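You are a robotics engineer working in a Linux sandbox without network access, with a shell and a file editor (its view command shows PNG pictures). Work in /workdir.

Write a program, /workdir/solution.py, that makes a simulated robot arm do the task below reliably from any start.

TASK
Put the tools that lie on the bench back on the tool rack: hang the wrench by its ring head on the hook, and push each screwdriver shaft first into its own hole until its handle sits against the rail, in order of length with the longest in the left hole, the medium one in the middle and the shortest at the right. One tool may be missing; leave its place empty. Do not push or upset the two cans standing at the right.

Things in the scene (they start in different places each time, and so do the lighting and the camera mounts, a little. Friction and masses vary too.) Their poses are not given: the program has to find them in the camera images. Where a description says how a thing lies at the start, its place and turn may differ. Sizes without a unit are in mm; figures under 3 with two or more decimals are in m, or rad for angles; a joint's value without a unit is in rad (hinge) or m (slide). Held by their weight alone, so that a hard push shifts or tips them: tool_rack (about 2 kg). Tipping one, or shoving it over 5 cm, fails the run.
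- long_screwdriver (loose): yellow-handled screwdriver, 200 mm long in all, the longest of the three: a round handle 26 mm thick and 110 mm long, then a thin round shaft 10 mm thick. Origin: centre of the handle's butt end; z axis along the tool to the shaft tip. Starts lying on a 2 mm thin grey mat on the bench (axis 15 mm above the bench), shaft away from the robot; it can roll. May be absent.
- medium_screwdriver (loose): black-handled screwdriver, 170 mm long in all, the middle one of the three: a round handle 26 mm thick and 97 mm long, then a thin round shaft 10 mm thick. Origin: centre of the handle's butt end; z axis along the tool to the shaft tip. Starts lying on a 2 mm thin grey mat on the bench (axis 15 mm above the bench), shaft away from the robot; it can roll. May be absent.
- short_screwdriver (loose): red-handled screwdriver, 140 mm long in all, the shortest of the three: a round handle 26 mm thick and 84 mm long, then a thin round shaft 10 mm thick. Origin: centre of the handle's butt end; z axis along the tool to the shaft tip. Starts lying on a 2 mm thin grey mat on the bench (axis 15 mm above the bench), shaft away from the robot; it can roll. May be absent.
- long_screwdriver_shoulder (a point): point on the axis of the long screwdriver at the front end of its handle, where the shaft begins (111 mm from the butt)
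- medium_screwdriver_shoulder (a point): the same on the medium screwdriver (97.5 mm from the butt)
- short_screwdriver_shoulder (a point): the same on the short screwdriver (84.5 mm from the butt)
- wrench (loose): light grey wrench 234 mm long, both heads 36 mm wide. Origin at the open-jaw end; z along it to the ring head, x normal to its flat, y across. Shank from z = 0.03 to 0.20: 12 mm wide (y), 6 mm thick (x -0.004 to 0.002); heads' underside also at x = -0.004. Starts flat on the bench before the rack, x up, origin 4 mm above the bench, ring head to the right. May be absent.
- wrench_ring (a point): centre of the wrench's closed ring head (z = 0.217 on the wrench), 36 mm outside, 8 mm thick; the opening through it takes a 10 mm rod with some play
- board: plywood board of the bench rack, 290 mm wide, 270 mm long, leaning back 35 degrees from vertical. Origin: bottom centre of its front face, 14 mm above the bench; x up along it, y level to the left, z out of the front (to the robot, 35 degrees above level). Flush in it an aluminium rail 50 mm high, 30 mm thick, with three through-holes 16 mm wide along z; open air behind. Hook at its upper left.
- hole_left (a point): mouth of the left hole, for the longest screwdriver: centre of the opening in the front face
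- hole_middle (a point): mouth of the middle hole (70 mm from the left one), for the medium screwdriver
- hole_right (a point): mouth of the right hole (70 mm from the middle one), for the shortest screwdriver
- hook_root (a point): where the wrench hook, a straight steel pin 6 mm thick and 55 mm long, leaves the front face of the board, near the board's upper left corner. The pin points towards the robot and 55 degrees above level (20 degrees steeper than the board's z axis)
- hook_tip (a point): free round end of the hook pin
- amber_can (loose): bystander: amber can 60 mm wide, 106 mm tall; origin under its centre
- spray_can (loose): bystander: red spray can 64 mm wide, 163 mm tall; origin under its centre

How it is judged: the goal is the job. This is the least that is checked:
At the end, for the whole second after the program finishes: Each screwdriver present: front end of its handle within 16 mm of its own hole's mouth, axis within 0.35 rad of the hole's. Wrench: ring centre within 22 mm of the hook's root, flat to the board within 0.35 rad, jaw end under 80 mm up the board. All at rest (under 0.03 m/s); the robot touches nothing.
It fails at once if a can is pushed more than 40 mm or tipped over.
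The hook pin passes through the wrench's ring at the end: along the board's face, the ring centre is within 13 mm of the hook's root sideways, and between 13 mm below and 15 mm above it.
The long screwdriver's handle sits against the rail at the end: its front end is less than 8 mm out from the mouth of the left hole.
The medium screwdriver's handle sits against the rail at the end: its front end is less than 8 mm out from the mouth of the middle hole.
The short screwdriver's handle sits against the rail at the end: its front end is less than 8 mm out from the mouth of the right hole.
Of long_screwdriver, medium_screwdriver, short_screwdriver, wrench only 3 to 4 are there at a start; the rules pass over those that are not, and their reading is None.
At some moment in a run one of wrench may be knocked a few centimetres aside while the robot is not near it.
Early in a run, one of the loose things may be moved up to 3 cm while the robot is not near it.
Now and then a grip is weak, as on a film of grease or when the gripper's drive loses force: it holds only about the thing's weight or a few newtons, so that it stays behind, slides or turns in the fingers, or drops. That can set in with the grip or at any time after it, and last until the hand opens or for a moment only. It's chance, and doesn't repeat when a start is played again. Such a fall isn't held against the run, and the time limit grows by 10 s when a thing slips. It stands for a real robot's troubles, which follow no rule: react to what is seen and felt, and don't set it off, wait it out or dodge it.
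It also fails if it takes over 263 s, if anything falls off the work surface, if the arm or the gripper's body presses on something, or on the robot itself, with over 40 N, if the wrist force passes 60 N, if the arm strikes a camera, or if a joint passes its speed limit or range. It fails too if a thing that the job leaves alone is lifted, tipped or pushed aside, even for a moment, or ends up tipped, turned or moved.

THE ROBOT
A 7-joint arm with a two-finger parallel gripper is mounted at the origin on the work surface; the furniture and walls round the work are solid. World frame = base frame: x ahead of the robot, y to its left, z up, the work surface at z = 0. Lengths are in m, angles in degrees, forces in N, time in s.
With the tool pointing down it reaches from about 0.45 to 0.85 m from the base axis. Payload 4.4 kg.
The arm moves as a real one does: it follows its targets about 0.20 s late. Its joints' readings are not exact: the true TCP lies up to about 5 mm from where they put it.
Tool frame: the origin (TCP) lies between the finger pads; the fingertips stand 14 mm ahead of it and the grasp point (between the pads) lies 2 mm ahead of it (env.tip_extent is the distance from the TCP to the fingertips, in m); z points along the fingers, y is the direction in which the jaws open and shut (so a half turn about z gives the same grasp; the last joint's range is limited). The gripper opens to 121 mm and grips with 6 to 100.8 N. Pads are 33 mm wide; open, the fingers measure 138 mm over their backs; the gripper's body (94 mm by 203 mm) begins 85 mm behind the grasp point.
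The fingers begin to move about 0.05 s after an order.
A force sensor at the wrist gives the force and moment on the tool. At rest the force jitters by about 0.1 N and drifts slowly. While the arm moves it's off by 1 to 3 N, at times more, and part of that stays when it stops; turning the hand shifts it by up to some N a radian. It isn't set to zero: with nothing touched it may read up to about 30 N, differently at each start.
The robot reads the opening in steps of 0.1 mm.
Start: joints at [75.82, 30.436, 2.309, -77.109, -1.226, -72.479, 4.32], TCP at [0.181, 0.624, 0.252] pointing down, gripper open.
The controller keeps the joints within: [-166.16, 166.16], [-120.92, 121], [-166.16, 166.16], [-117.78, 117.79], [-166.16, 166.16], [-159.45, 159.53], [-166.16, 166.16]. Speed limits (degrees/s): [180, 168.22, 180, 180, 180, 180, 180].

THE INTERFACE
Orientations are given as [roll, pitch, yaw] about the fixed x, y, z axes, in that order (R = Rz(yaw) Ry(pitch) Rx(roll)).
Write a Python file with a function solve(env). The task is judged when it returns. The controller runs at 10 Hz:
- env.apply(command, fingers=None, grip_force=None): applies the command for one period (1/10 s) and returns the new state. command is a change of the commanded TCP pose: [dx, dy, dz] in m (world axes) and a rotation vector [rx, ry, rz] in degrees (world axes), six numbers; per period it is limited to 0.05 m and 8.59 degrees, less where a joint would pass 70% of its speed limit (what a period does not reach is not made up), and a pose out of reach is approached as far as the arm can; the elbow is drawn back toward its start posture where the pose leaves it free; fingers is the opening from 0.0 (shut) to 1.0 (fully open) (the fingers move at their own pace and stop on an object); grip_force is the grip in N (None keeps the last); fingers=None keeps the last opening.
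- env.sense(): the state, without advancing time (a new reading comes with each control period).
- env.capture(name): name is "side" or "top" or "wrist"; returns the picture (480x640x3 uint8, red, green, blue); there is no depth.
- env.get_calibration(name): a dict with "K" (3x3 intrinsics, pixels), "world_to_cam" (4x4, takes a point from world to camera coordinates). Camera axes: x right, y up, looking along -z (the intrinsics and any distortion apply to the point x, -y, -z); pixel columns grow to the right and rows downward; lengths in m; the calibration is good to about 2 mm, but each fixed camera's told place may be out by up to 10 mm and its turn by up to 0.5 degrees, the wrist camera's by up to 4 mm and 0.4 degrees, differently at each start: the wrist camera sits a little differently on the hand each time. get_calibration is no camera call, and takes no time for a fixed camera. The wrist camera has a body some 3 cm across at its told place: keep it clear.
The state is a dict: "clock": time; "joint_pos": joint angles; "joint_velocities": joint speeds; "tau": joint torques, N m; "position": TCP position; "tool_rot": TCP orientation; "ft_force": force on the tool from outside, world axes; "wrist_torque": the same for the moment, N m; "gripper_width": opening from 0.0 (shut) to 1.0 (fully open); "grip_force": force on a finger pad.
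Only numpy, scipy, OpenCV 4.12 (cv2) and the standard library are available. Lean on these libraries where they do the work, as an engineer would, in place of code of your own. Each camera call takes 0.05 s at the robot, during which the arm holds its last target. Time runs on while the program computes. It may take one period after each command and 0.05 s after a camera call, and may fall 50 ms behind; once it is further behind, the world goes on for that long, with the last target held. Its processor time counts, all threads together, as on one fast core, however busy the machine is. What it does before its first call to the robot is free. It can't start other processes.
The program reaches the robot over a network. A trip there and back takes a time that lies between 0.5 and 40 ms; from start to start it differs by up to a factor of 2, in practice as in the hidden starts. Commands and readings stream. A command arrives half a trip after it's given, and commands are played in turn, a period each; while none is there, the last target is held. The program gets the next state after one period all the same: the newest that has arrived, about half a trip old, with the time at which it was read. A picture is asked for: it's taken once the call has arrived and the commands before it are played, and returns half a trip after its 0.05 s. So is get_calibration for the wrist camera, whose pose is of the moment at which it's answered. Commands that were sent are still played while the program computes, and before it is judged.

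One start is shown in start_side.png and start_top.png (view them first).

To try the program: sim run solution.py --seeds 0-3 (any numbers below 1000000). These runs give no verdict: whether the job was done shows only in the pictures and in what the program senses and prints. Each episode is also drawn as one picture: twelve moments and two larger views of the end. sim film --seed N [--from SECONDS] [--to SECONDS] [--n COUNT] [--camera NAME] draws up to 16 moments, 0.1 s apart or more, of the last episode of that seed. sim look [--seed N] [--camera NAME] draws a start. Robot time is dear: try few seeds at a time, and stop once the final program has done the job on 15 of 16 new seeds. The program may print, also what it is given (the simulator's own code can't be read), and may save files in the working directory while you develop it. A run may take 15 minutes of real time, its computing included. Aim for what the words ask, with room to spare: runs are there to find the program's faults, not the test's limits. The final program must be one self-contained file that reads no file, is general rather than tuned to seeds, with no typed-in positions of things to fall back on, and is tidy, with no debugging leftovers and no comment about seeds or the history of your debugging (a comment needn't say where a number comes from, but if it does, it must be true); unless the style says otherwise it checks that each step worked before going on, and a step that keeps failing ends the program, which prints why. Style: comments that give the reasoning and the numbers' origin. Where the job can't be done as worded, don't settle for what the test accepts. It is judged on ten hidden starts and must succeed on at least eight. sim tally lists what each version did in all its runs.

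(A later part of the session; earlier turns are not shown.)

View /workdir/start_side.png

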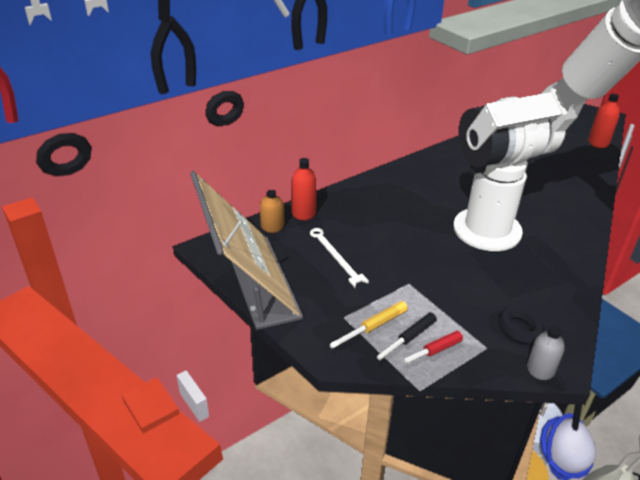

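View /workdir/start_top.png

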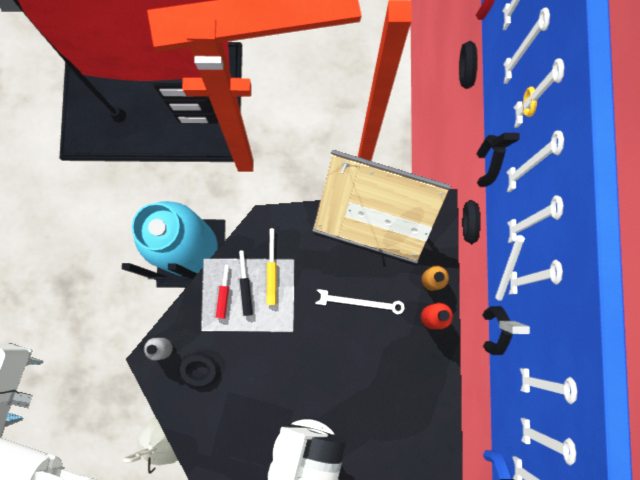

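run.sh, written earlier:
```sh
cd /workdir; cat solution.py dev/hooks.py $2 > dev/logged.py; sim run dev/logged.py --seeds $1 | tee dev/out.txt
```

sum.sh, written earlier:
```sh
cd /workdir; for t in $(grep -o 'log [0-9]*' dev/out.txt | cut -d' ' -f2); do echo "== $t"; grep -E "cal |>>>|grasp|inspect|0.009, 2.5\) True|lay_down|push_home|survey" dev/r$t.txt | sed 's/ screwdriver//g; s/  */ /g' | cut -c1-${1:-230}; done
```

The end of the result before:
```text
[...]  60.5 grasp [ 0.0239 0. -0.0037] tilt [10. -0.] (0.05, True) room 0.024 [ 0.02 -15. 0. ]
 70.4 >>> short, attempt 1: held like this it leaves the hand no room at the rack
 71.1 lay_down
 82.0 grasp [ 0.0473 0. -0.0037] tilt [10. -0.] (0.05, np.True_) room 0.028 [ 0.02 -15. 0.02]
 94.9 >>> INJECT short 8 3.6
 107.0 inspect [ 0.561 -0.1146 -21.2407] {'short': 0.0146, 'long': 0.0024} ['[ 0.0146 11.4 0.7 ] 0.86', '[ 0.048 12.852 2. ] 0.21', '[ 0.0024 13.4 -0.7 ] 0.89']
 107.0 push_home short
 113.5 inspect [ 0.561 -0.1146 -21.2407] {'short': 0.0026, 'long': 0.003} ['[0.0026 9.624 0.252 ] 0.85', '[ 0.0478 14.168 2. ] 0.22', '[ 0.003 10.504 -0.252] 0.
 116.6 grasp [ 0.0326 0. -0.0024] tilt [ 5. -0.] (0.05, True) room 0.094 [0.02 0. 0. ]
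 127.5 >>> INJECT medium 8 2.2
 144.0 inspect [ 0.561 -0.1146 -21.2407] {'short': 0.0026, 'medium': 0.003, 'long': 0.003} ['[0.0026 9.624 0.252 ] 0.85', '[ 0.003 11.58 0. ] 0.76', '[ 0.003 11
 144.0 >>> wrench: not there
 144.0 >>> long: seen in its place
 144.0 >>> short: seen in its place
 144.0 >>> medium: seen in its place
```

```bash
cd /workdir; for s in 8 20 21 22 23 24 25 26 27; do sim look --seed $s --camera top; done >/dev/null; ls -t pics/look* | head -9 | sort -V > dev/looks.txt; cat >> dev/t6.py <<'E'
    im=cv2.merge(v.rgb).astype('u1')
    for p in v.project(s.balls[575:,:3])[0]: cv2.circle(im,tuple(p.round().astype(int).tolist()),1,(0,255,0),-1)
    I=globals().get('I',[])+[im]
from mont import *;mont(I[:9])
E
python3 dev/t6.py pics/look_2.png $(cat dev/looks.txt)
```

View /workdir/dev/m.png

```text
pics/look_2.png 0.68 [ 0.591 -0.083 -8.613] -0.38 2 ['wren', 'long', 'shor', 'medi'] [0.98, 0.83, 0.83, 0.4]
pics/look_9.png 0.75 [  0.557  -0.083 -10.731] -0.386 3 ['wren', 'long', 'shor', 'medi'] [0.98, 0.76, 0.54, 0.88]
pics/look_10.png 0.74 [  0.564  -0.1   -15.55 ] -0.373 3 ['wren', 'long', 'medi'] [0.98, 0.84, 0.94]
pics/look_11.png 0.88 [  0.559  -0.098 -24.766] -0.366 3 ['long', 'shor', 'medi'] [0.26, 0.75, 0.76, 0.59]
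Traceback (most recent call last):
  File "/workdir/dev/t6.py", line 12, in <module>
    C.clear();s=Scene(np.eye(4));t=time.time();s.survey(v);print(f,round(time.time()-t,2),s.rack,round(s.wall_y,3),len(s.cans),[t.name[:4] for t in s.lying],C[2::3])
                                               ~~~~~~~~^^^
  File "/workdir/solution.py", line 748, in survey
    self.rack = find_rack(view)
                ~~~~~~~~~^^^^^^
  File "/workdir/solution.py", line 331, in find_rack
    return fit_rack(view, (foot[0], foot[1], yaw), (12, 6, 3))
  File "/workdir/solution.py", line 313, in fit_rack
    raise StepFailed("too little of the rack is visible")
solution.StepFailed: too little of the rack is visible
```

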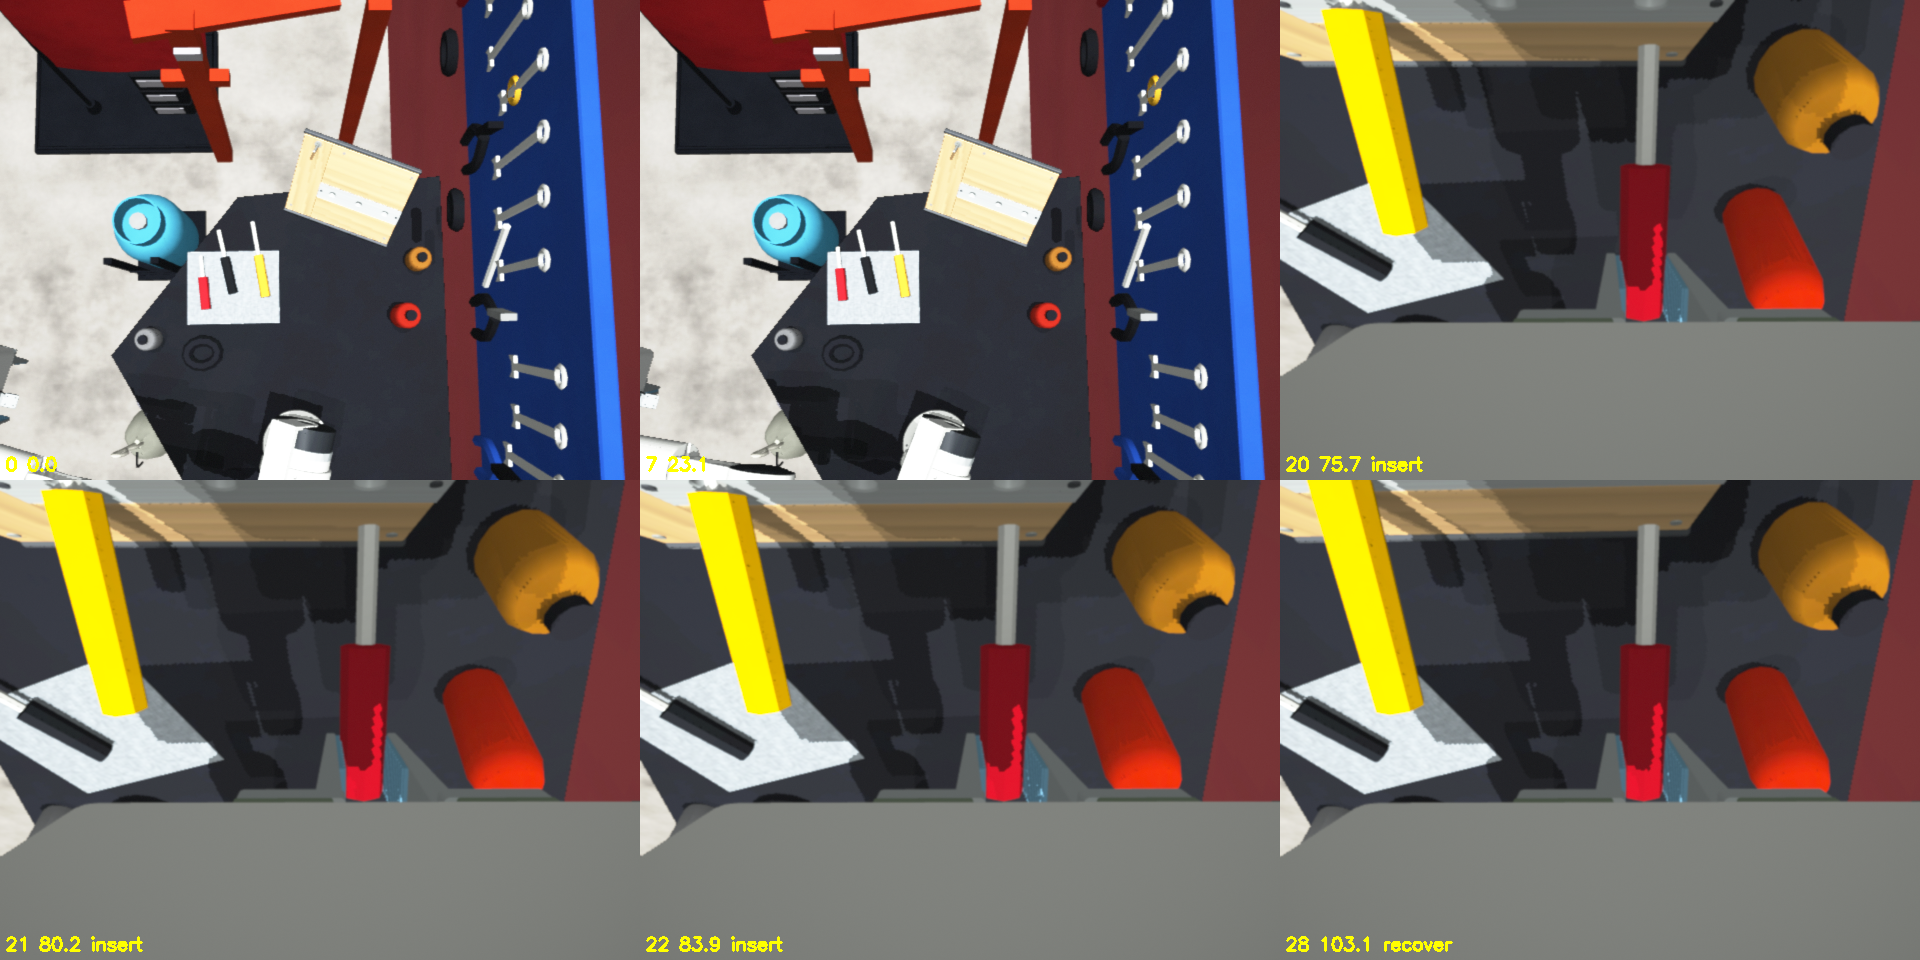

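```bash
cd /workdir; python3 -c "
import sys;sys.path.append('dev');from mont import *
I=[cv2.imread(f.strip())[...,::-1] for f in open('dev/looks.txt')];mont(I)
for i in I: print(i[180,380],i[150,260],i[350,380])"
```

View /workdir/dev/m.png

```text
[253 244 191] [202 203 204] [48 52 56]
[247 236 178] [213 209 198] [53 52 59]
[243 232 179] [232 230 227] [50 54 62]
[253 246 199] [206 202 200] [49 51 57]
[253 247 193] [202 195 181] [38 41 44]
[244 227 164] [197 192 185] [46 51 59]
[215 189 141] [230 227 219] [43 43 50]
[253 245 208] [229 226 219] [49 52 61]
[245 231 174] [228 227 219] [48 50 58]
```

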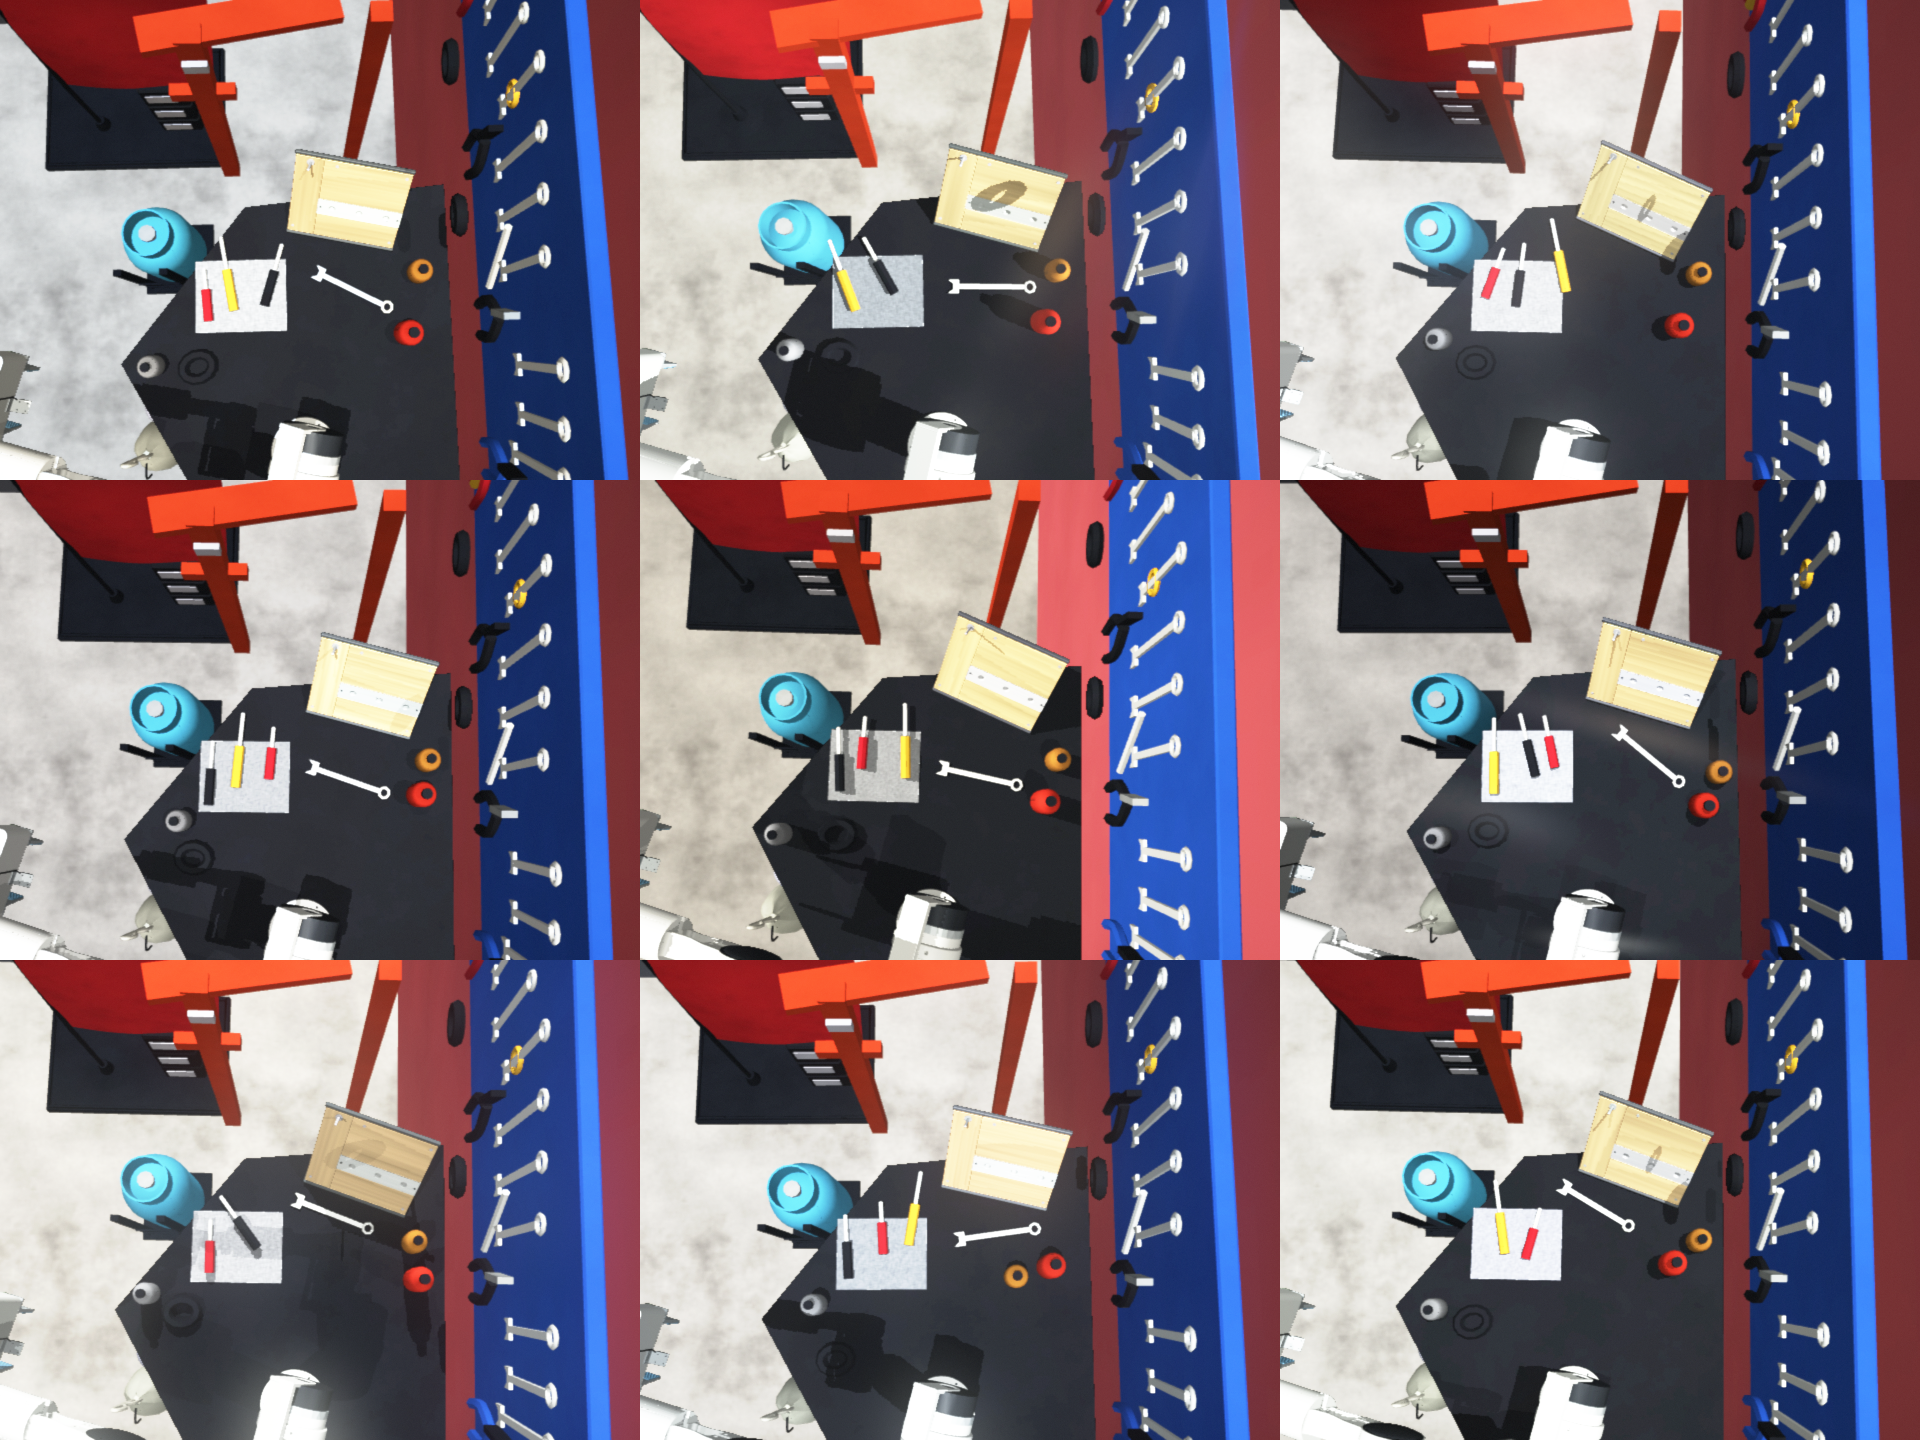

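```bash
cd /workdir; PYTHONPATH=dev python3 - <<'E'
from ed import *
with Ed() as e:
    e.between('    wood = ((view.layer("wood") > 0.5)',"    half = BOARD_LENGTH",'''    wood = (view.layer("wood") > 0.5) & (view.layer("yellow") < 0.4) & (view.layer("red") < 0.1)
    within_reach = cv2.convexHull(view.project(grid((0.4, 0.9), (-0.5, 0.3), (0, 0.25)))[0].astype(np.int32))
    wood = wood * cv2.fillConvexPoly(np.zeros(wood.shape, np.uint8), within_reach, 1)
    patch = largest_patch(cv2.morphologyEx(wood, cv2.MORPH_OPEN, disc(2)))
''')
    e.r("(inside - outside > 0.35) & (outside < 0.35)","(inside - outside > 0.3) & (outside < 0.45 * inside)")
    e.r("""            if pose is not None:
                self.lying[tool] = pose
                self.present.add(tool)
                view.hide(spine(tool, pose)[:, :3], 6)
""","""            if pose is None:
                continue
            # Against chance likenesses: a screwdriver not seen before must be on the light mat.
            beside = transform(pose, grid(np.linspace(0, tool.handle, 10), (-0.02, 0.02), [0]))
            if tool is WRENCH or tool in self.present or view.shows("bright", beside).mean() > 0.2:
                self.lying[tool] = pose
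                self.present.add(tool)
                view.hide(spine(tool, pose)[:, :3], 6)
""")
E
for s in $(seq 28 42); do sim look --seed $s --camera top; done >/dev/null; sed -i 's/mont(I\[:9\])/mont([i[120:400,120:470] for i in I],c=5)/' dev/t6.py; python3 dev/t6.py pics/look_2.png $(ls pics/look_*.png | sort -V | tail -24)
```

View /workdir/dev/m.png

```text
pics/look_2.png 0.59 [ 0.591 -0.083 -8.595] -0.38 2 ['wren', 'long', 'shor'] [0.98, 0.83, 0.83, 0.4]
pics/look_9.png 0.62 [  0.557  -0.083 -10.731] -0.386 3 ['wren', 'long', 'shor', 'medi'] [0.98, 0.76, 0.54, 0.88]
pics/look_10.png 0.64 [  0.564  -0.1   -15.55 ] -0.373 3 ['wren', 'long', 'medi'] [0.98, 0.84, 0.94]
pics/look_11.png 0.74 [  0.559  -0.098 -24.766] -0.366 3 ['long', 'shor', 'medi'] [0.26, 0.75, 0.76, 0.59]
pics/look_12.png 0.71 [  0.543  -0.131 -14.963] -0.382 3 ['wren', 'long', 'shor', 'medi'] [0.98, 0.89, 0.89, 0.74]
pics/look_13.png 0.68 [  0.581  -0.09  -24.749] -0.356 4 ['wren', 'long', 'shor', 'medi'] [0.98, 0.9, 0.9, 0.85]
pics/look_14.png 0.66 [  0.575  -0.132 -16.652] -0.396 3 ['wren', 'long', 'shor', 'medi'] [0.98, 0.73, 0.85, 0.87]
pics/look_15.png 0.55 [  0.56   -0.123 -20.005] -0.362 3 ['wren', 'shor', 'medi'] [0.98, 0.63, 0.9]
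pics/look_16.png 0.61 [  0.563  -0.12  -12.827] -0.378 3 ['wren', 'long', 'shor', 'medi'] [0.98, 0.87, 0.9, 0.81]
pics/look_17.png 0.56 [  0.587  -0.107 -20.864] -0.361 3 ['wren', 'long', 'shor'] [0.98, 0.83, 0.65, 0.47]
pics/look_18.png 0.67 [  0.586  -0.077 -22.848] -0.376 3 ['wren', 'long', 'shor', 'medi'] [0.98, 0.9, 0.65, 0.91]
pics/look_19.png 0.78 [  0.533  -0.118 -20.356] -0.382 3 ['wren', 'long', 'shor', 'medi'] [0.98, 0.92, 0.65, 0.86]
pics/look_20.png 0.67 [  0.568  -0.124 -16.045] -0.386 3 ['wren', 'long', 'medi'] [0.98, 0.67, 0.93]
pics/look_21.png 0.71 [  0.587  -0.124 -17.45 ] -0.368 3 ['wren', 'long', 'shor', 'medi'] [0.98, 0.91, 0.54, 0.83]
pics/look_22.png 0.68 [  0.551  -0.1   -19.588] -0.37 3 ['wren', 'shor', 'medi'] [0.98, 0.84, 0.94]
pics/look_23.png 0.67 [  0.543  -0.126 -19.78 ] -0.401 3 ['wren', 'long', 'shor', 'medi'] [0.98, 0.83, 0.67, 0.85]
pics/look_24.png 0.84 [  0.567  -0.095 -12.699] -0.394 3 ['wren', 'long', 'shor', 'medi'] [0.98, 0.58, 0.78, 0.66]
pics/look_25.png 0.95 [ 0.559 -0.112 -9.901] -0.375 3 ['wren', 'long', 'shor', 'medi'] [0.97, 0.72, 0.9, 0.89]
pics/look_26.png 0.6 [  0.543  -0.134 -17.362] -0.401 3 ['wren', 'shor', 'medi'] [0.97, 0.54, 0.83]
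pics/look_27.png 0.73 [  0.564  -0.113 -14.538] -0.383 3 ['long', 'shor', 'medi'] [0.33, 0.84, 0.9, 0.84]
pics/look_28.png 0.73 [  0.554  -0.135 -14.325] -0.395 3 ['wren', 'long', 'shor', 'medi'] [0.98, 0.75, 0.86, 0.95]
pics/look_29.png 0.72 [  0.583  -0.125 -18.679] -0.401 3 ['wren', 'long', 'shor', 'medi'] [0.98, 0.81, 0.59, 0.89]
pics/look_30.png 0.69 [  0.569  -0.127 -24.584] -0.404 3 ['wren', 'long', 'medi'] [0.97, 0.8, 0.97]
pics/look_31.png 0.71 [  0.565  -0.101 -11.403] -0.377 3 ['wren', 'long', 'medi'] [0.97, 0.83, 0.89]
pics/look_32.png 0.95 [  0.559  -0.113 -14.765] -0.377 3 ['wren', 'shor', 'medi'] [0.37, 0.22, 0.84, 0.65]
```

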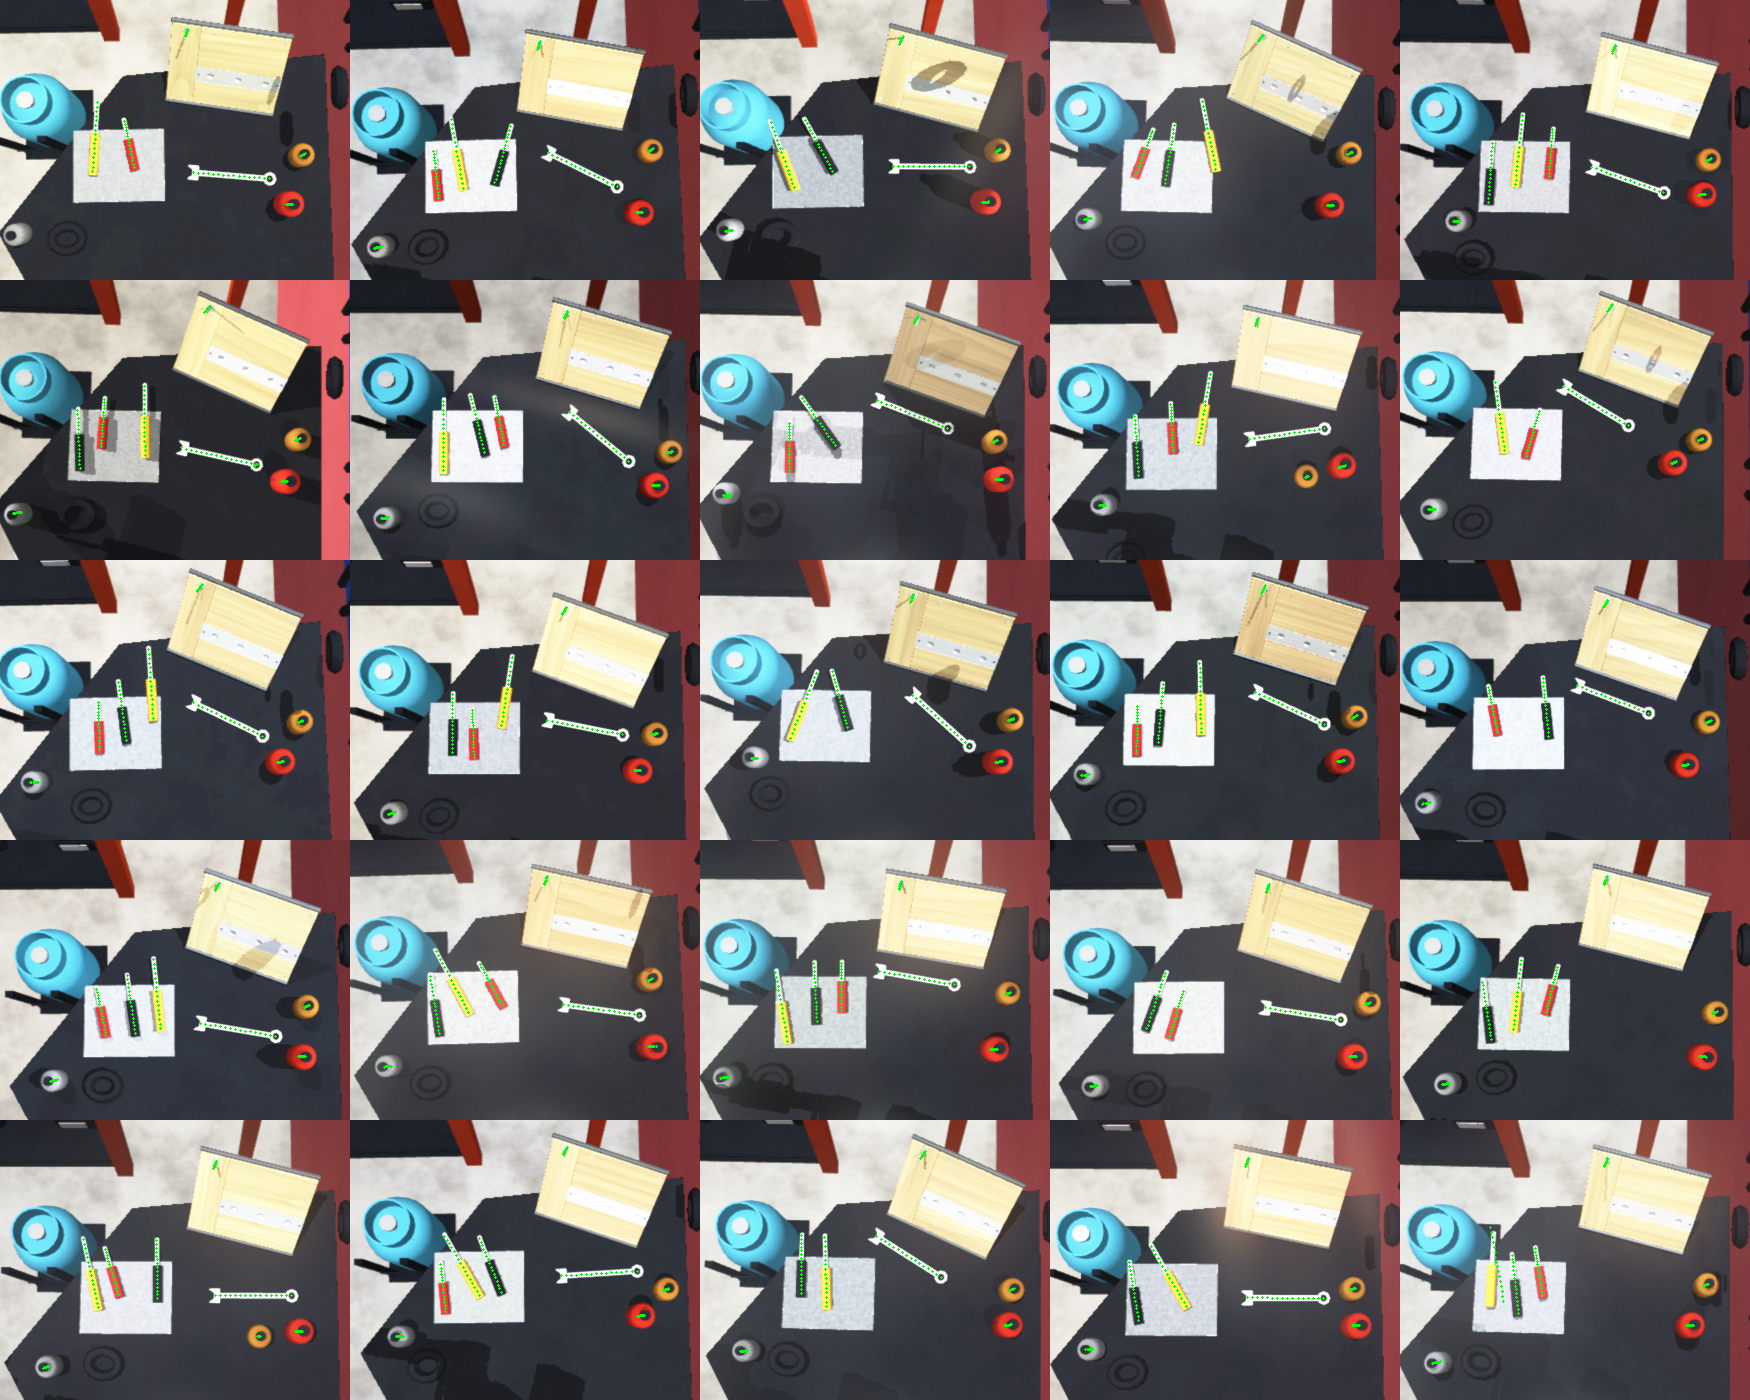

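```bash
cd /workdir; PYTHONPATH=dev python3 - <<'E'
from ed import *
with Ed() as e:
    e.between("# The wrench goes first:","\n\nclass StepFailed",'''# The wrench goes first: it hangs flat, whereas racked handles would be in the hand's way.
TOOLS = (WRENCH, LONG, SHORT, MEDIUM)
# In a picture the most distinctive tools are sought first, the others among what is left.
SEARCH_ORDER = (LONG, SHORT, WRENCH, MEDIUM)
''')
    e.r("        for tool in tools:\n            pose = find_lying","        for tool in sorted(tools, key=SEARCH_ORDER.index):\n            pose = find_lying")
    e.r("        for other in TOOLS:\n","        for other in SEARCH_ORDER:\n")
    e.r("    if quality < 0.36:  # a black handle on the black bench leaves only the shaft's half of the score\n","    # A black handle on the bench, or a shaft on the mat, leaves only the other half of the score.\n    if quality < (0.45 if tool is WRENCH else 0.36):\n")
    e.r("/ (high + 10), 0.3, 0.6)","/ (high + 10), 0.3, 0.52)")
    e.r("ramp(high, 105, 80)","ramp(high, 122, 97)")
    e.r("is over 0.6, that of the plywood under 0.35","is 0.5 or more, that of the plywood about 0.3")
    e.r('(view.layer("yellow") < 0.4) &','(view.layer("yellow") < 0.6) &')
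E
python3 dev/t6.py pics/look_[1-6].png $(ls pics/look_*.png | sort -V | tail -24) | cut -c6-14,45-;  rm dev/d/* dev/r[0-9]*; bash dev/run.sh 25,32,35,38; bash dev/sum.sh 130
```

```text
look_1.pn7] -0.396 3 ['long', 'shor', 'wren', 'medi'] [0.86, 0.9, 0.98, 0.82]
look_2.pn-0.38 2 ['long', 'shor', 'wren'] [0.85, 0.83, 0.98, 0.4]
look_3.pn] -0.393 3 ['long', 'shor', 'wren'] [0.92, 0.8, 0.98, 0.41]
look_4.pn ] -0.392 3 ['long', 'shor', 'medi'] [0.93, 0.76, 0.15, 0.84]
look_5.pn] -0.39 3 ['long', 'shor', 'wren', 'medi'] [0.76, 0.69, 0.98, 0.9]
look_6.pn] -0.386 3 ['long', 'shor', 'wren', 'medi'] [0.85, 0.89, 0.98, 0.83]
look_9.pn1] -0.386 3 ['long', 'shor', 'wren', 'medi'] [0.77, 0.54, 0.98, 0.88]
look_10.p5 ] -0.373 3 ['long', 'wren', 'medi'] [0.87, 0.98, 0.94]
look_11.p6] -0.366 3 ['long', 'shor', 'medi'] [0.92, 0.76, 0.26, 0.88]
look_12.p3] -0.382 3 ['long', 'shor', 'wren', 'medi'] [0.9, 0.89, 0.98, 0.74]
look_13.p49] -0.356 4 ['long', 'shor', 'wren', 'medi'] [0.92, 0.9, 0.98, 0.85]
look_14.p52] -0.396 3 ['long', 'shor', 'wren', 'medi'] [0.74, 0.85, 0.98, 0.87]
look_15.p05] -0.362 3 ['shor', 'wren', 'medi'] [0.63, 0.98, 0.9]
look_16.p27] -0.378 3 ['long', 'shor', 'wren', 'medi'] [0.92, 0.9, 0.98, 0.81]
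look_17.p64] -0.361 3 ['long', 'shor', 'wren'] [0.85, 0.65, 0.98, 0.47]
look_18.p48] -0.376 3 ['long', 'shor', 'wren', 'medi'] [0.93, 0.65, 0.98, 0.91]
look_19.p56] -0.382 3 ['long', 'shor', 'wren', 'medi'] [0.93, 0.65, 0.98, 0.86]
look_20.p45] -0.386 3 ['long', 'wren', 'medi'] [0.82, 0.98, 0.94]
look_21.p5 ] -0.368 3 ['long', 'shor', 'wren', 'medi'] [0.93, 0.54, 0.98, 0.83]
look_22.p8] -0.37 3 ['shor', 'wren', 'medi'] [0.84, 0.98, 0.94]
look_23.p8 ] -0.401 3 ['long', 'shor', 'wren', 'medi'] [0.9, 0.67, 0.98, 0.85]
look_24.p99] -0.394 3 ['long', 'shor', 'wren', 'medi'] [0.84, 0.78, 0.98, 0.73]
look_25.p -0.375 3 ['long', 'shor', 'wren', 'medi'] [0.87, 0.9, 0.97, 0.89]
look_26.p62] -0.401 3 ['shor', 'wren', 'medi'] [0.54, 0.97, 0.83]
look_27.p38] -0.383 3 ['long', 'shor', 'medi'] [0.86, 0.9, 0.28, 0.84]
look_28.p25] -0.395 3 ['long', 'shor', 'wren', 'medi'] [0.86, 0.86, 0.98, 0.96]
look_29.p79] -0.401 3 ['long', 'shor', 'wren', 'medi'] [0.83, 0.59, 0.98, 0.89]
look_30.p84] -0.404 3 ['long', 'wren', 'medi'] [0.88, 0.97, 0.97]
look_31.p03] -0.379 3 ['long', 'wren', 'medi'] [0.85, 0.97, 0.89]
look_32.p5] -0.377 3 ['long', 'shor', 'medi'] [0.88, 0.84, 0.29, 0.79]
seed 25: ran (189.64 s, 6.42 s of it while the program computed)
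  peaks (forces smoothed over 0.04 s; joint_speed as a share of its limit): {'wrist_N': 17.5, 'joint_speed': 0.58}
  printed:
    [137] medium screwdriver, attempt 2: the wrist camera does not find it
    [146] medium screwdriver, attempt 3: the wrist camera does not find it
    [156] medium screwdriver, attempt 4: the wrist camera does not find it
    [166] medium screwdriver, attempt 5: the wrist camera does not find it
    [177] medium screwdriver, attempt 6: the wrist camera does not find it
    [188] wrench: seen in its place
    [188] long screwdriver: not there
    [188] short screwdriver: seen in its place
    [188] medium screwdriver: NOT put away, every attempt failed
    log 134 weak []
seed 32: ran (116.39 s, 2.6 s of it while the program computed)
  peaks (forces smoothed over 0.04 s; joint_speed as a share of its limit): {'wrist_N': 13.47, 'joint_speed': 0.55}
  printed:
    [115] wrench: seen in its place
    [115] long screwdriver: not there
    [115] short screwdriver: seen in its place
    [115] medium screwdriver: seen in its place
    log 1471 weak [39.7, 40.9, 42.1]
seed 35: ran (165.66 s, 3.7 s of it while the program computed)
  peaks (forces smoothed over 0.04 s; joint_speed as a share of its limit): {'wrist_N': 16.04, 'joint_speed': 0.57}
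  printed:
    [164] wrench: seen in its place
    [164] long screwdriver: seen in its place
    [164] short screwdriver: seen in its place
    [164] medium screwdriver: seen in its place
    log 822 weak []
seed 38: ran (217.45 s, 3.4 s of it while the program computed)
  peaks (forces smoothed over 0.04 s; joint_speed as a share of its limit): {'wrist_N': 13.73, 'joint_speed': 0.58}
  printed:
    [68] wrench: the grip is weak; gripping again
    [72] wrench, attempt 2: the grip is weak
    [216] wrench: seen in its place
    [216] long screwdriver: seen in its place
    [216] short screwdriver: seen in its place
    [216] medium screwdriver: seen in its place
    log 7042 weak [45.4, 46.5, 47.8, 49.0, 64.2, 65.4, 66.6, 69.1, 70.3]
seed 25 drawn, picture: /workdir/pics/film_21_25.png
seed 32 drawn, picture: /workdir/pics/film_21_32.png
seed 35 drawn, picture: /workdir/pics/film_21_35.png
seed 38 drawn, picture: /workdir/pics/film_21_38.png
4 run
== 134
 0.0 survey {'shor': array([0.322, 0.224, 1.928, 0. ]), 'wren': array([ 0.527, 0.012, -110.4 , 0. ]), 'medi': array([ 0.391, 0.102
 19.6 cal [ 0.5425 -0.1543 -18.967 ] [ 0. -0.37 -0.18 -0.1 0.27 0.21 0.31] [ 0.0764 -0.0212 -0.1968]
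 24.2 survey {'shor': array([0.332, 0.224, 1.48 , 0. ]), 'wren': array([ 0.523, 0.032, -110.384, 0. ]), 'medi': array([ 0.4 , 0.10
 32.0 grasp [ 0.105 0. -0.0127] tilt [-10. -0.] (0.036000000000000004, True) room 0.026 [ 0.02 10. 0.011]
 53.0 inspect [ 0.5425 -0.1543 -18.967 ] {'wrench': 0.0} ['[ 0.0053 0. -0.0003] 0.77'] rackfit [ 0.37 0.11 -0.14] pic 13
 55.8 grasp [ 0.0473 0. -0.0024] tilt [ 5. -0.] (0.05, np.False_) room 0.034 [ -0.008 -27. 0. ]
 65.5 lay_down
 76.8 grasp [ 0.0356 0. -0.0048] tilt [15. -0.] (0.05, True) room 0.049 [ 0.02 -27. 0. ]
 100.8 inspect [ 0.5425 -0.1543 -18.967 ] {'wrench': 0.0, 'short': 0.0034} ['[ 0.0034 10. 0. ] 0.73', '[ 0.0484 13.076 -8. ] 0.18'
 103.9 grasp [ 0.0546 0. -0.0037] tilt [10. -0.] (0.05, True) room 0.09 [ 0.02 -8. 0.035]
 127.8 inspect [ 0.5425 -0.1543 -18.967 ] {'wrench': 0.0, 'short': 0.0034} ['[ 0.0034 10. 0. ] 0.73', '[ 0.017 18.492 0. ] 0.42'] 
 132.4 survey {'medi': array([ 0.595, 0.246, 190.344, 0. ])} [[0.424, -0.308, 0.125], [0.328, -0.315, 0.163], [0.269, 0.375, 0.125
 136.9 >>> medium, attempt 2: the wrist camera does not find it
 141.6 survey {'medi': array([ 0.594, 0.246, 190.184, 0. ])} [[0.424, -0.308, 0.125], [0.328, -0.315, 0.163], [0.269, 0.375, 0.125
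 146.0 >>> medium, attempt 3: the wrist camera does not find it
 151.8 survey {'medi': array([ 0.596, 0.247, 190.456, 0. ])} [[0.424, -0.308, 0.125], [0.328, -0.315, 0.163], [0.269, 0.375, 0.125
 156.2 >>> medium, attempt 4: the wrist camera does not find it
 162.0 survey {'medi': array([ 0.596, 0.247, 190.776, 0. ])} [[0.424, -0.308, 0.125], [0.328, -0.315, 0.163], [0.269, 0.376, 0.125
 166.4 >>> medium, attempt 5: the wrist camera does not find it
 172.4 survey {'medi': array([ 0.596, 0.247, 190.568, 0. ])} [[0.424, -0.308, 0.125], [0.328, -0.315, 0.163], [0.269, 0.375, 0.125
 176.8 >>> medium, attempt 6: the wrist camera does not find it
 182.8 survey {'medi': array([ 0.594, 0.246, 190.016, 0. ])} [[0.424, -0.308, 0.125], [0.328, -0.315, 0.163], [0.269, 0.375, 0.125
 188.3 inspect [ 0.5425 -0.1543 -18.967 ] {'short': 0.0034, 'wrench': 0.0} ['[0.0047 0.096 0. ] 0.75'] rackfit [ 0.55 -0.18 0.07] 
 188.3 >>> wrench: seen in its place
 188.3 >>> long: not there
 188.3 >>> short: seen in its place
 188.3 >>> medium: NOT put away, every attempt failed
== 1471
 0.0 survey {'shor': array([ 0.399, 0.234, 11.264, 0. ]), 'wren': array([ 0.537, 0.035, -111.4 , 0. ]), 'medi': array([0.389, 0.09
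 19.0 cal [ 0.5425 -0.1288 -19.7577] [ 0. -0.34 -0.23 -0.11 0.31 0.24 0.04] [ 0.0739 -0.0236 -0.1955]
 23.6 survey {'shor': array([ 0.398, 0.213, 11.088, 0. ]), 'wren': array([ 0.535, 0.016, -111.4 , 0. ]), 'medi': array([0.388, 0.0
 31.5 grasp [ 0.105 0. -0.0127] tilt [-10. -0.] (0.036000000000000004, True) room 0.036 [ 0.02 10. 0.011]
 57.2 inspect [ 0.5425 -0.1288 -19.7577] {'wrench': 0.0} ['[ 0.0052 0.096 -0.0003] 0.80'] rackfit [ 0.14 0.07 -0.09] pic 16
 59.8 grasp [ 0.018 0. -0.0037] tilt [10. -0.] (0.05, True) room 0.071 [ 0.02 -21. 0. ]
 85.3 inspect [ 0.5425 -0.1288 -19.7577] {'wrench': 0.0, 'short': 0.003} ['[ 0.0214 13.692 -2.28 ] 0.18', '[ 0.003 11.104 1.552] 0
 87.8 grasp [ 0.0473 0. -0.0024] tilt [ 5. -0.] (0.05, np.True_) room 0.094 [0.0165 0. 0. ]
 112.8 inspect [ 0.5425 -0.1288 -19.7577] {'wrench': 0.0, 'medium': 0.0034, 'short': 0.0034} ['[ 0.0034 10.336 0.168 ] 0.82', '[ 0
 115.1 inspect [ 0.5425 -0.1288 -19.7577] {'medium': 0.0034, 'short': 0.0034, 'wrench': 0.0} ['[0.0057 0.24 0. ] 0.79'] rackfit [ 
 115.1 >>> wrench: seen in its place
 115.1 >>> long: not there
 115.1 >>> short: seen in its place
 115.1 >>> medium: seen in its place
== 822
 0.0 survey {'long': array([ 0.318, 0.246, 11.432, 0. ]), 'shor': array([0.4 , 0.106, 1.144, 0. ]), 'wren': array([ 0.515, 0.02 , 
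 19.7 cal [ 0.5509 -0.1336 -9.7817] [ 0. -0.16 -0.29 0.11 0.32 0.16 0.27] [ 0.0764 -0.0243 -0.2002]
 24.4 survey {'long': array([ 0.32 , 0.241, 11.432, 0. ]), 'shor': array([0.402, 0.101, 1.144, 0. ]), 'wren': array([ 0.517, 0.016
 32.3 grasp [ 0.12 0. -0.0114] tilt [-5. -0.] (0.036000000000000004, True) room 0.009 [ 0.02 16. 0.011]
 53.9 inspect [ 0.5509 -0.1336 -9.7817] {'wrench': 0.0} ['[ 0.0049 -0.712 -0.0004] 0.78'] rackfit [ 0.34 0.15 -0.14] pic 13
 56.8 grasp [ 0.0622 0. -0.0024] tilt [ 5. -0.] (0.036, True) room 0.018 [0.02 0. 0.05]
 80.4 feel (0.008, 2.2) True left mm [ 5.4 -0.7 -3.3] peakF [-5.2 1.1 4.9] end [-2.2 0.3 1.3] fold 0.695
 89.7 inspect [ 0.5509 -0.1336 -9.7817] {'wrench': 0.0, 'long': 0.0364} ['[ 0.0364 11.568 -0.7 ] 0.89', '[ 0.0466 15.904 8.7 ] 0.1
 89.7 push_home long
 99.1 inspect [ 0.5509 -0.1336 -9.7817] {'wrench': 0.0, 'long': 0.0028} ['[ 0.0028 12.24 -0.7 ] 0.89', '[0.055 7.804 9.652] 0.26',
 101.7 grasp [ 0.0239 0. -0.0024] tilt [ 5. -0.] (0.05, np.True_) room 0.04 [ 0.0188 -21. 0.02 ]
 126.3 inspect [ 0.5509 -0.1336 -9.7817] {'wrench': 0.0, 'long': 0.003, 'short': 0.0126} ['[ 0.003 11.82 -0.7 ] 0.89', '[0.056 5.3
 126.3 push_home short
 132.7 inspect [ 0.5509 -0.1336 -9.7817] {'wrench': 0.0, 'long': 0.0026, 'short': 0.003} ['[ 0.0026 11.064 -0.532 ] 0.89', '[0.056
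 135.4 grasp [ 0.04 0. -0.0024] tilt [ 5. -0.] (0.05, True) room 0.094 [0.02 0. 0. ]
 162.3 inspect [ 0.5509 -0.1336 -9.7817] {'wrench': 0.0, 'long': 0.0026, 'medium': 0.0034, 'short': 0.003} ['[ 0.0026 12.24 -0.7 ]
 164.3 inspect [ 0.5509 -0.1336 -9.7817] {'long': 0.0026, 'medium': 0.0034, 'short': 0.003, 'wrench': 0.0} ['[ 0.0052 -0.76 -0.000
 164.3 >>> wrench: seen in its place
 164.3 >>> long: seen in its place
 164.3 >>> short: seen in its place
 164.3 >>> medium: seen in its place
== 7042
 0.0 survey {'long': array([ 0.379, 0.238, 14.36 , 0. ]), 'shor': array([ 0.414, 0.183, 18.832, 0. ]), 'wren': array([ 0.419, -0.0
 18.8 cal [ 0.5559 -0.1433 -14.7179] [ 0. -0.19 -0.27 0.05 0.34 0.15 0.11] [ 0.0759 -0.0242 -0.1966]
 23.5 survey {'long': array([ 0.395, 0.218, 13.712, 0. ]), 'shor': array([ 0.405, 0.173, 18.472, 0. ]), 'wren': array([ 0.41 , -0.
 29.2 grasp [ 0.07 0. -0.0164] tilt [-30. 0.] (0.036000000000000004, False) room 0.023 [-1. 0. 0.]
 41.0 lay_down
 57.7 grasp [ 0.09 0. -0.01] tilt [ 0. -0.] (0.036000000000000004, True) room 0.005 [ 0.02 24. 0.011]
 67.9 >>> wrench: the grip is weak; gripping again
 71.9 >>> wrench, attempt 2: the grip is weak
 75.5 grasp [ 0.09 0. -0.01] tilt [ 0. -0.] (0.036000000000000004, True) room 0.004 [ 0.02 24. 0.011]
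 94.5 inspect [ 0.5565 -0.143 -15.0735] {'wrench': 0.0} ['[ 0.006 -1.84 -0.0002] 0.75'] rackfit [ 0.66 0.28 -0.36] pic 20
 97.4 grasp [ 0.018 0. -0.0037] tilt [10. -0.] (0.036, False) room 0.002 [0.02 0. 0. ]
 108.1 lay_down
 122.2 grasp [ 0.0445 0. -0.0048] tilt [15. -0.] (0.05, np.True_) room 0.02 [0.0196 0. 0. ]
 145.5 inspect [ 0.5565 -0.143 -15.0735] {'wrench': 0.0, 'long': 0.003} ['[0.055 7.82 8.7 ] 0.21', '[ -0.0039 3.256 -10.744 ] 0.00
 148.8 grasp [ 0.0356 0. -0.0037] tilt [10. -0.] (0.05, True) room 0.055 [ 0.02 -27. 0.02]
 174.4 inspect [ 0.5565 -0.143 -15.0735] {'wrench': 0.0, 'short': 0.0124, 'long': 0.004} ['[0.054 9.316 9.12 ] 0.21', '[ 0.0124 12
 174.4 push_home short
 181.2 inspect [ 0.5565 -0.143 -15.0735] {'wrench': 0.0, 'short': 0.003, 'long': 0.0026} ['[ 0.0538 10.072 8.952 ] 0.22', '[ 0.003
 183.8 grasp [ 0.0546 0. -0.0024] tilt [ 5. -0.] (0.05, True) room 0.073 [0.02 0. 0.035]
 207.1 inspect [ 0.5565 -0.143 -15.0735] {'wrench': 0.0, 'medium': 0.0184, 'short': 0.003, 'long': 0.0034} ['[ 0.0184 15.468 0. ] 
 207.1 push_home medium
 214.6 inspect [ 0.5565 -0.143 -15.0735] {'wrench': 0.0, 'medium': 0.003, 'short': 0.003, 'long': 0.0026} ['[ 0.003 12.012 -0.7 ] 
 216.1 inspect [ 0.5565 -0.143 -15.0735] {'medium': 0.003, 'short': 0.003, 'long': 0.0026, 'wrench': 0.0} ['[ 0.0065 -1.696 0.0005
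 216.1 >>> wrench: seen in its place
 216.1 >>> long: seen in its place
 216.1 >>> short: seen in its place
 216.1 >>> medium: seen in its place
```

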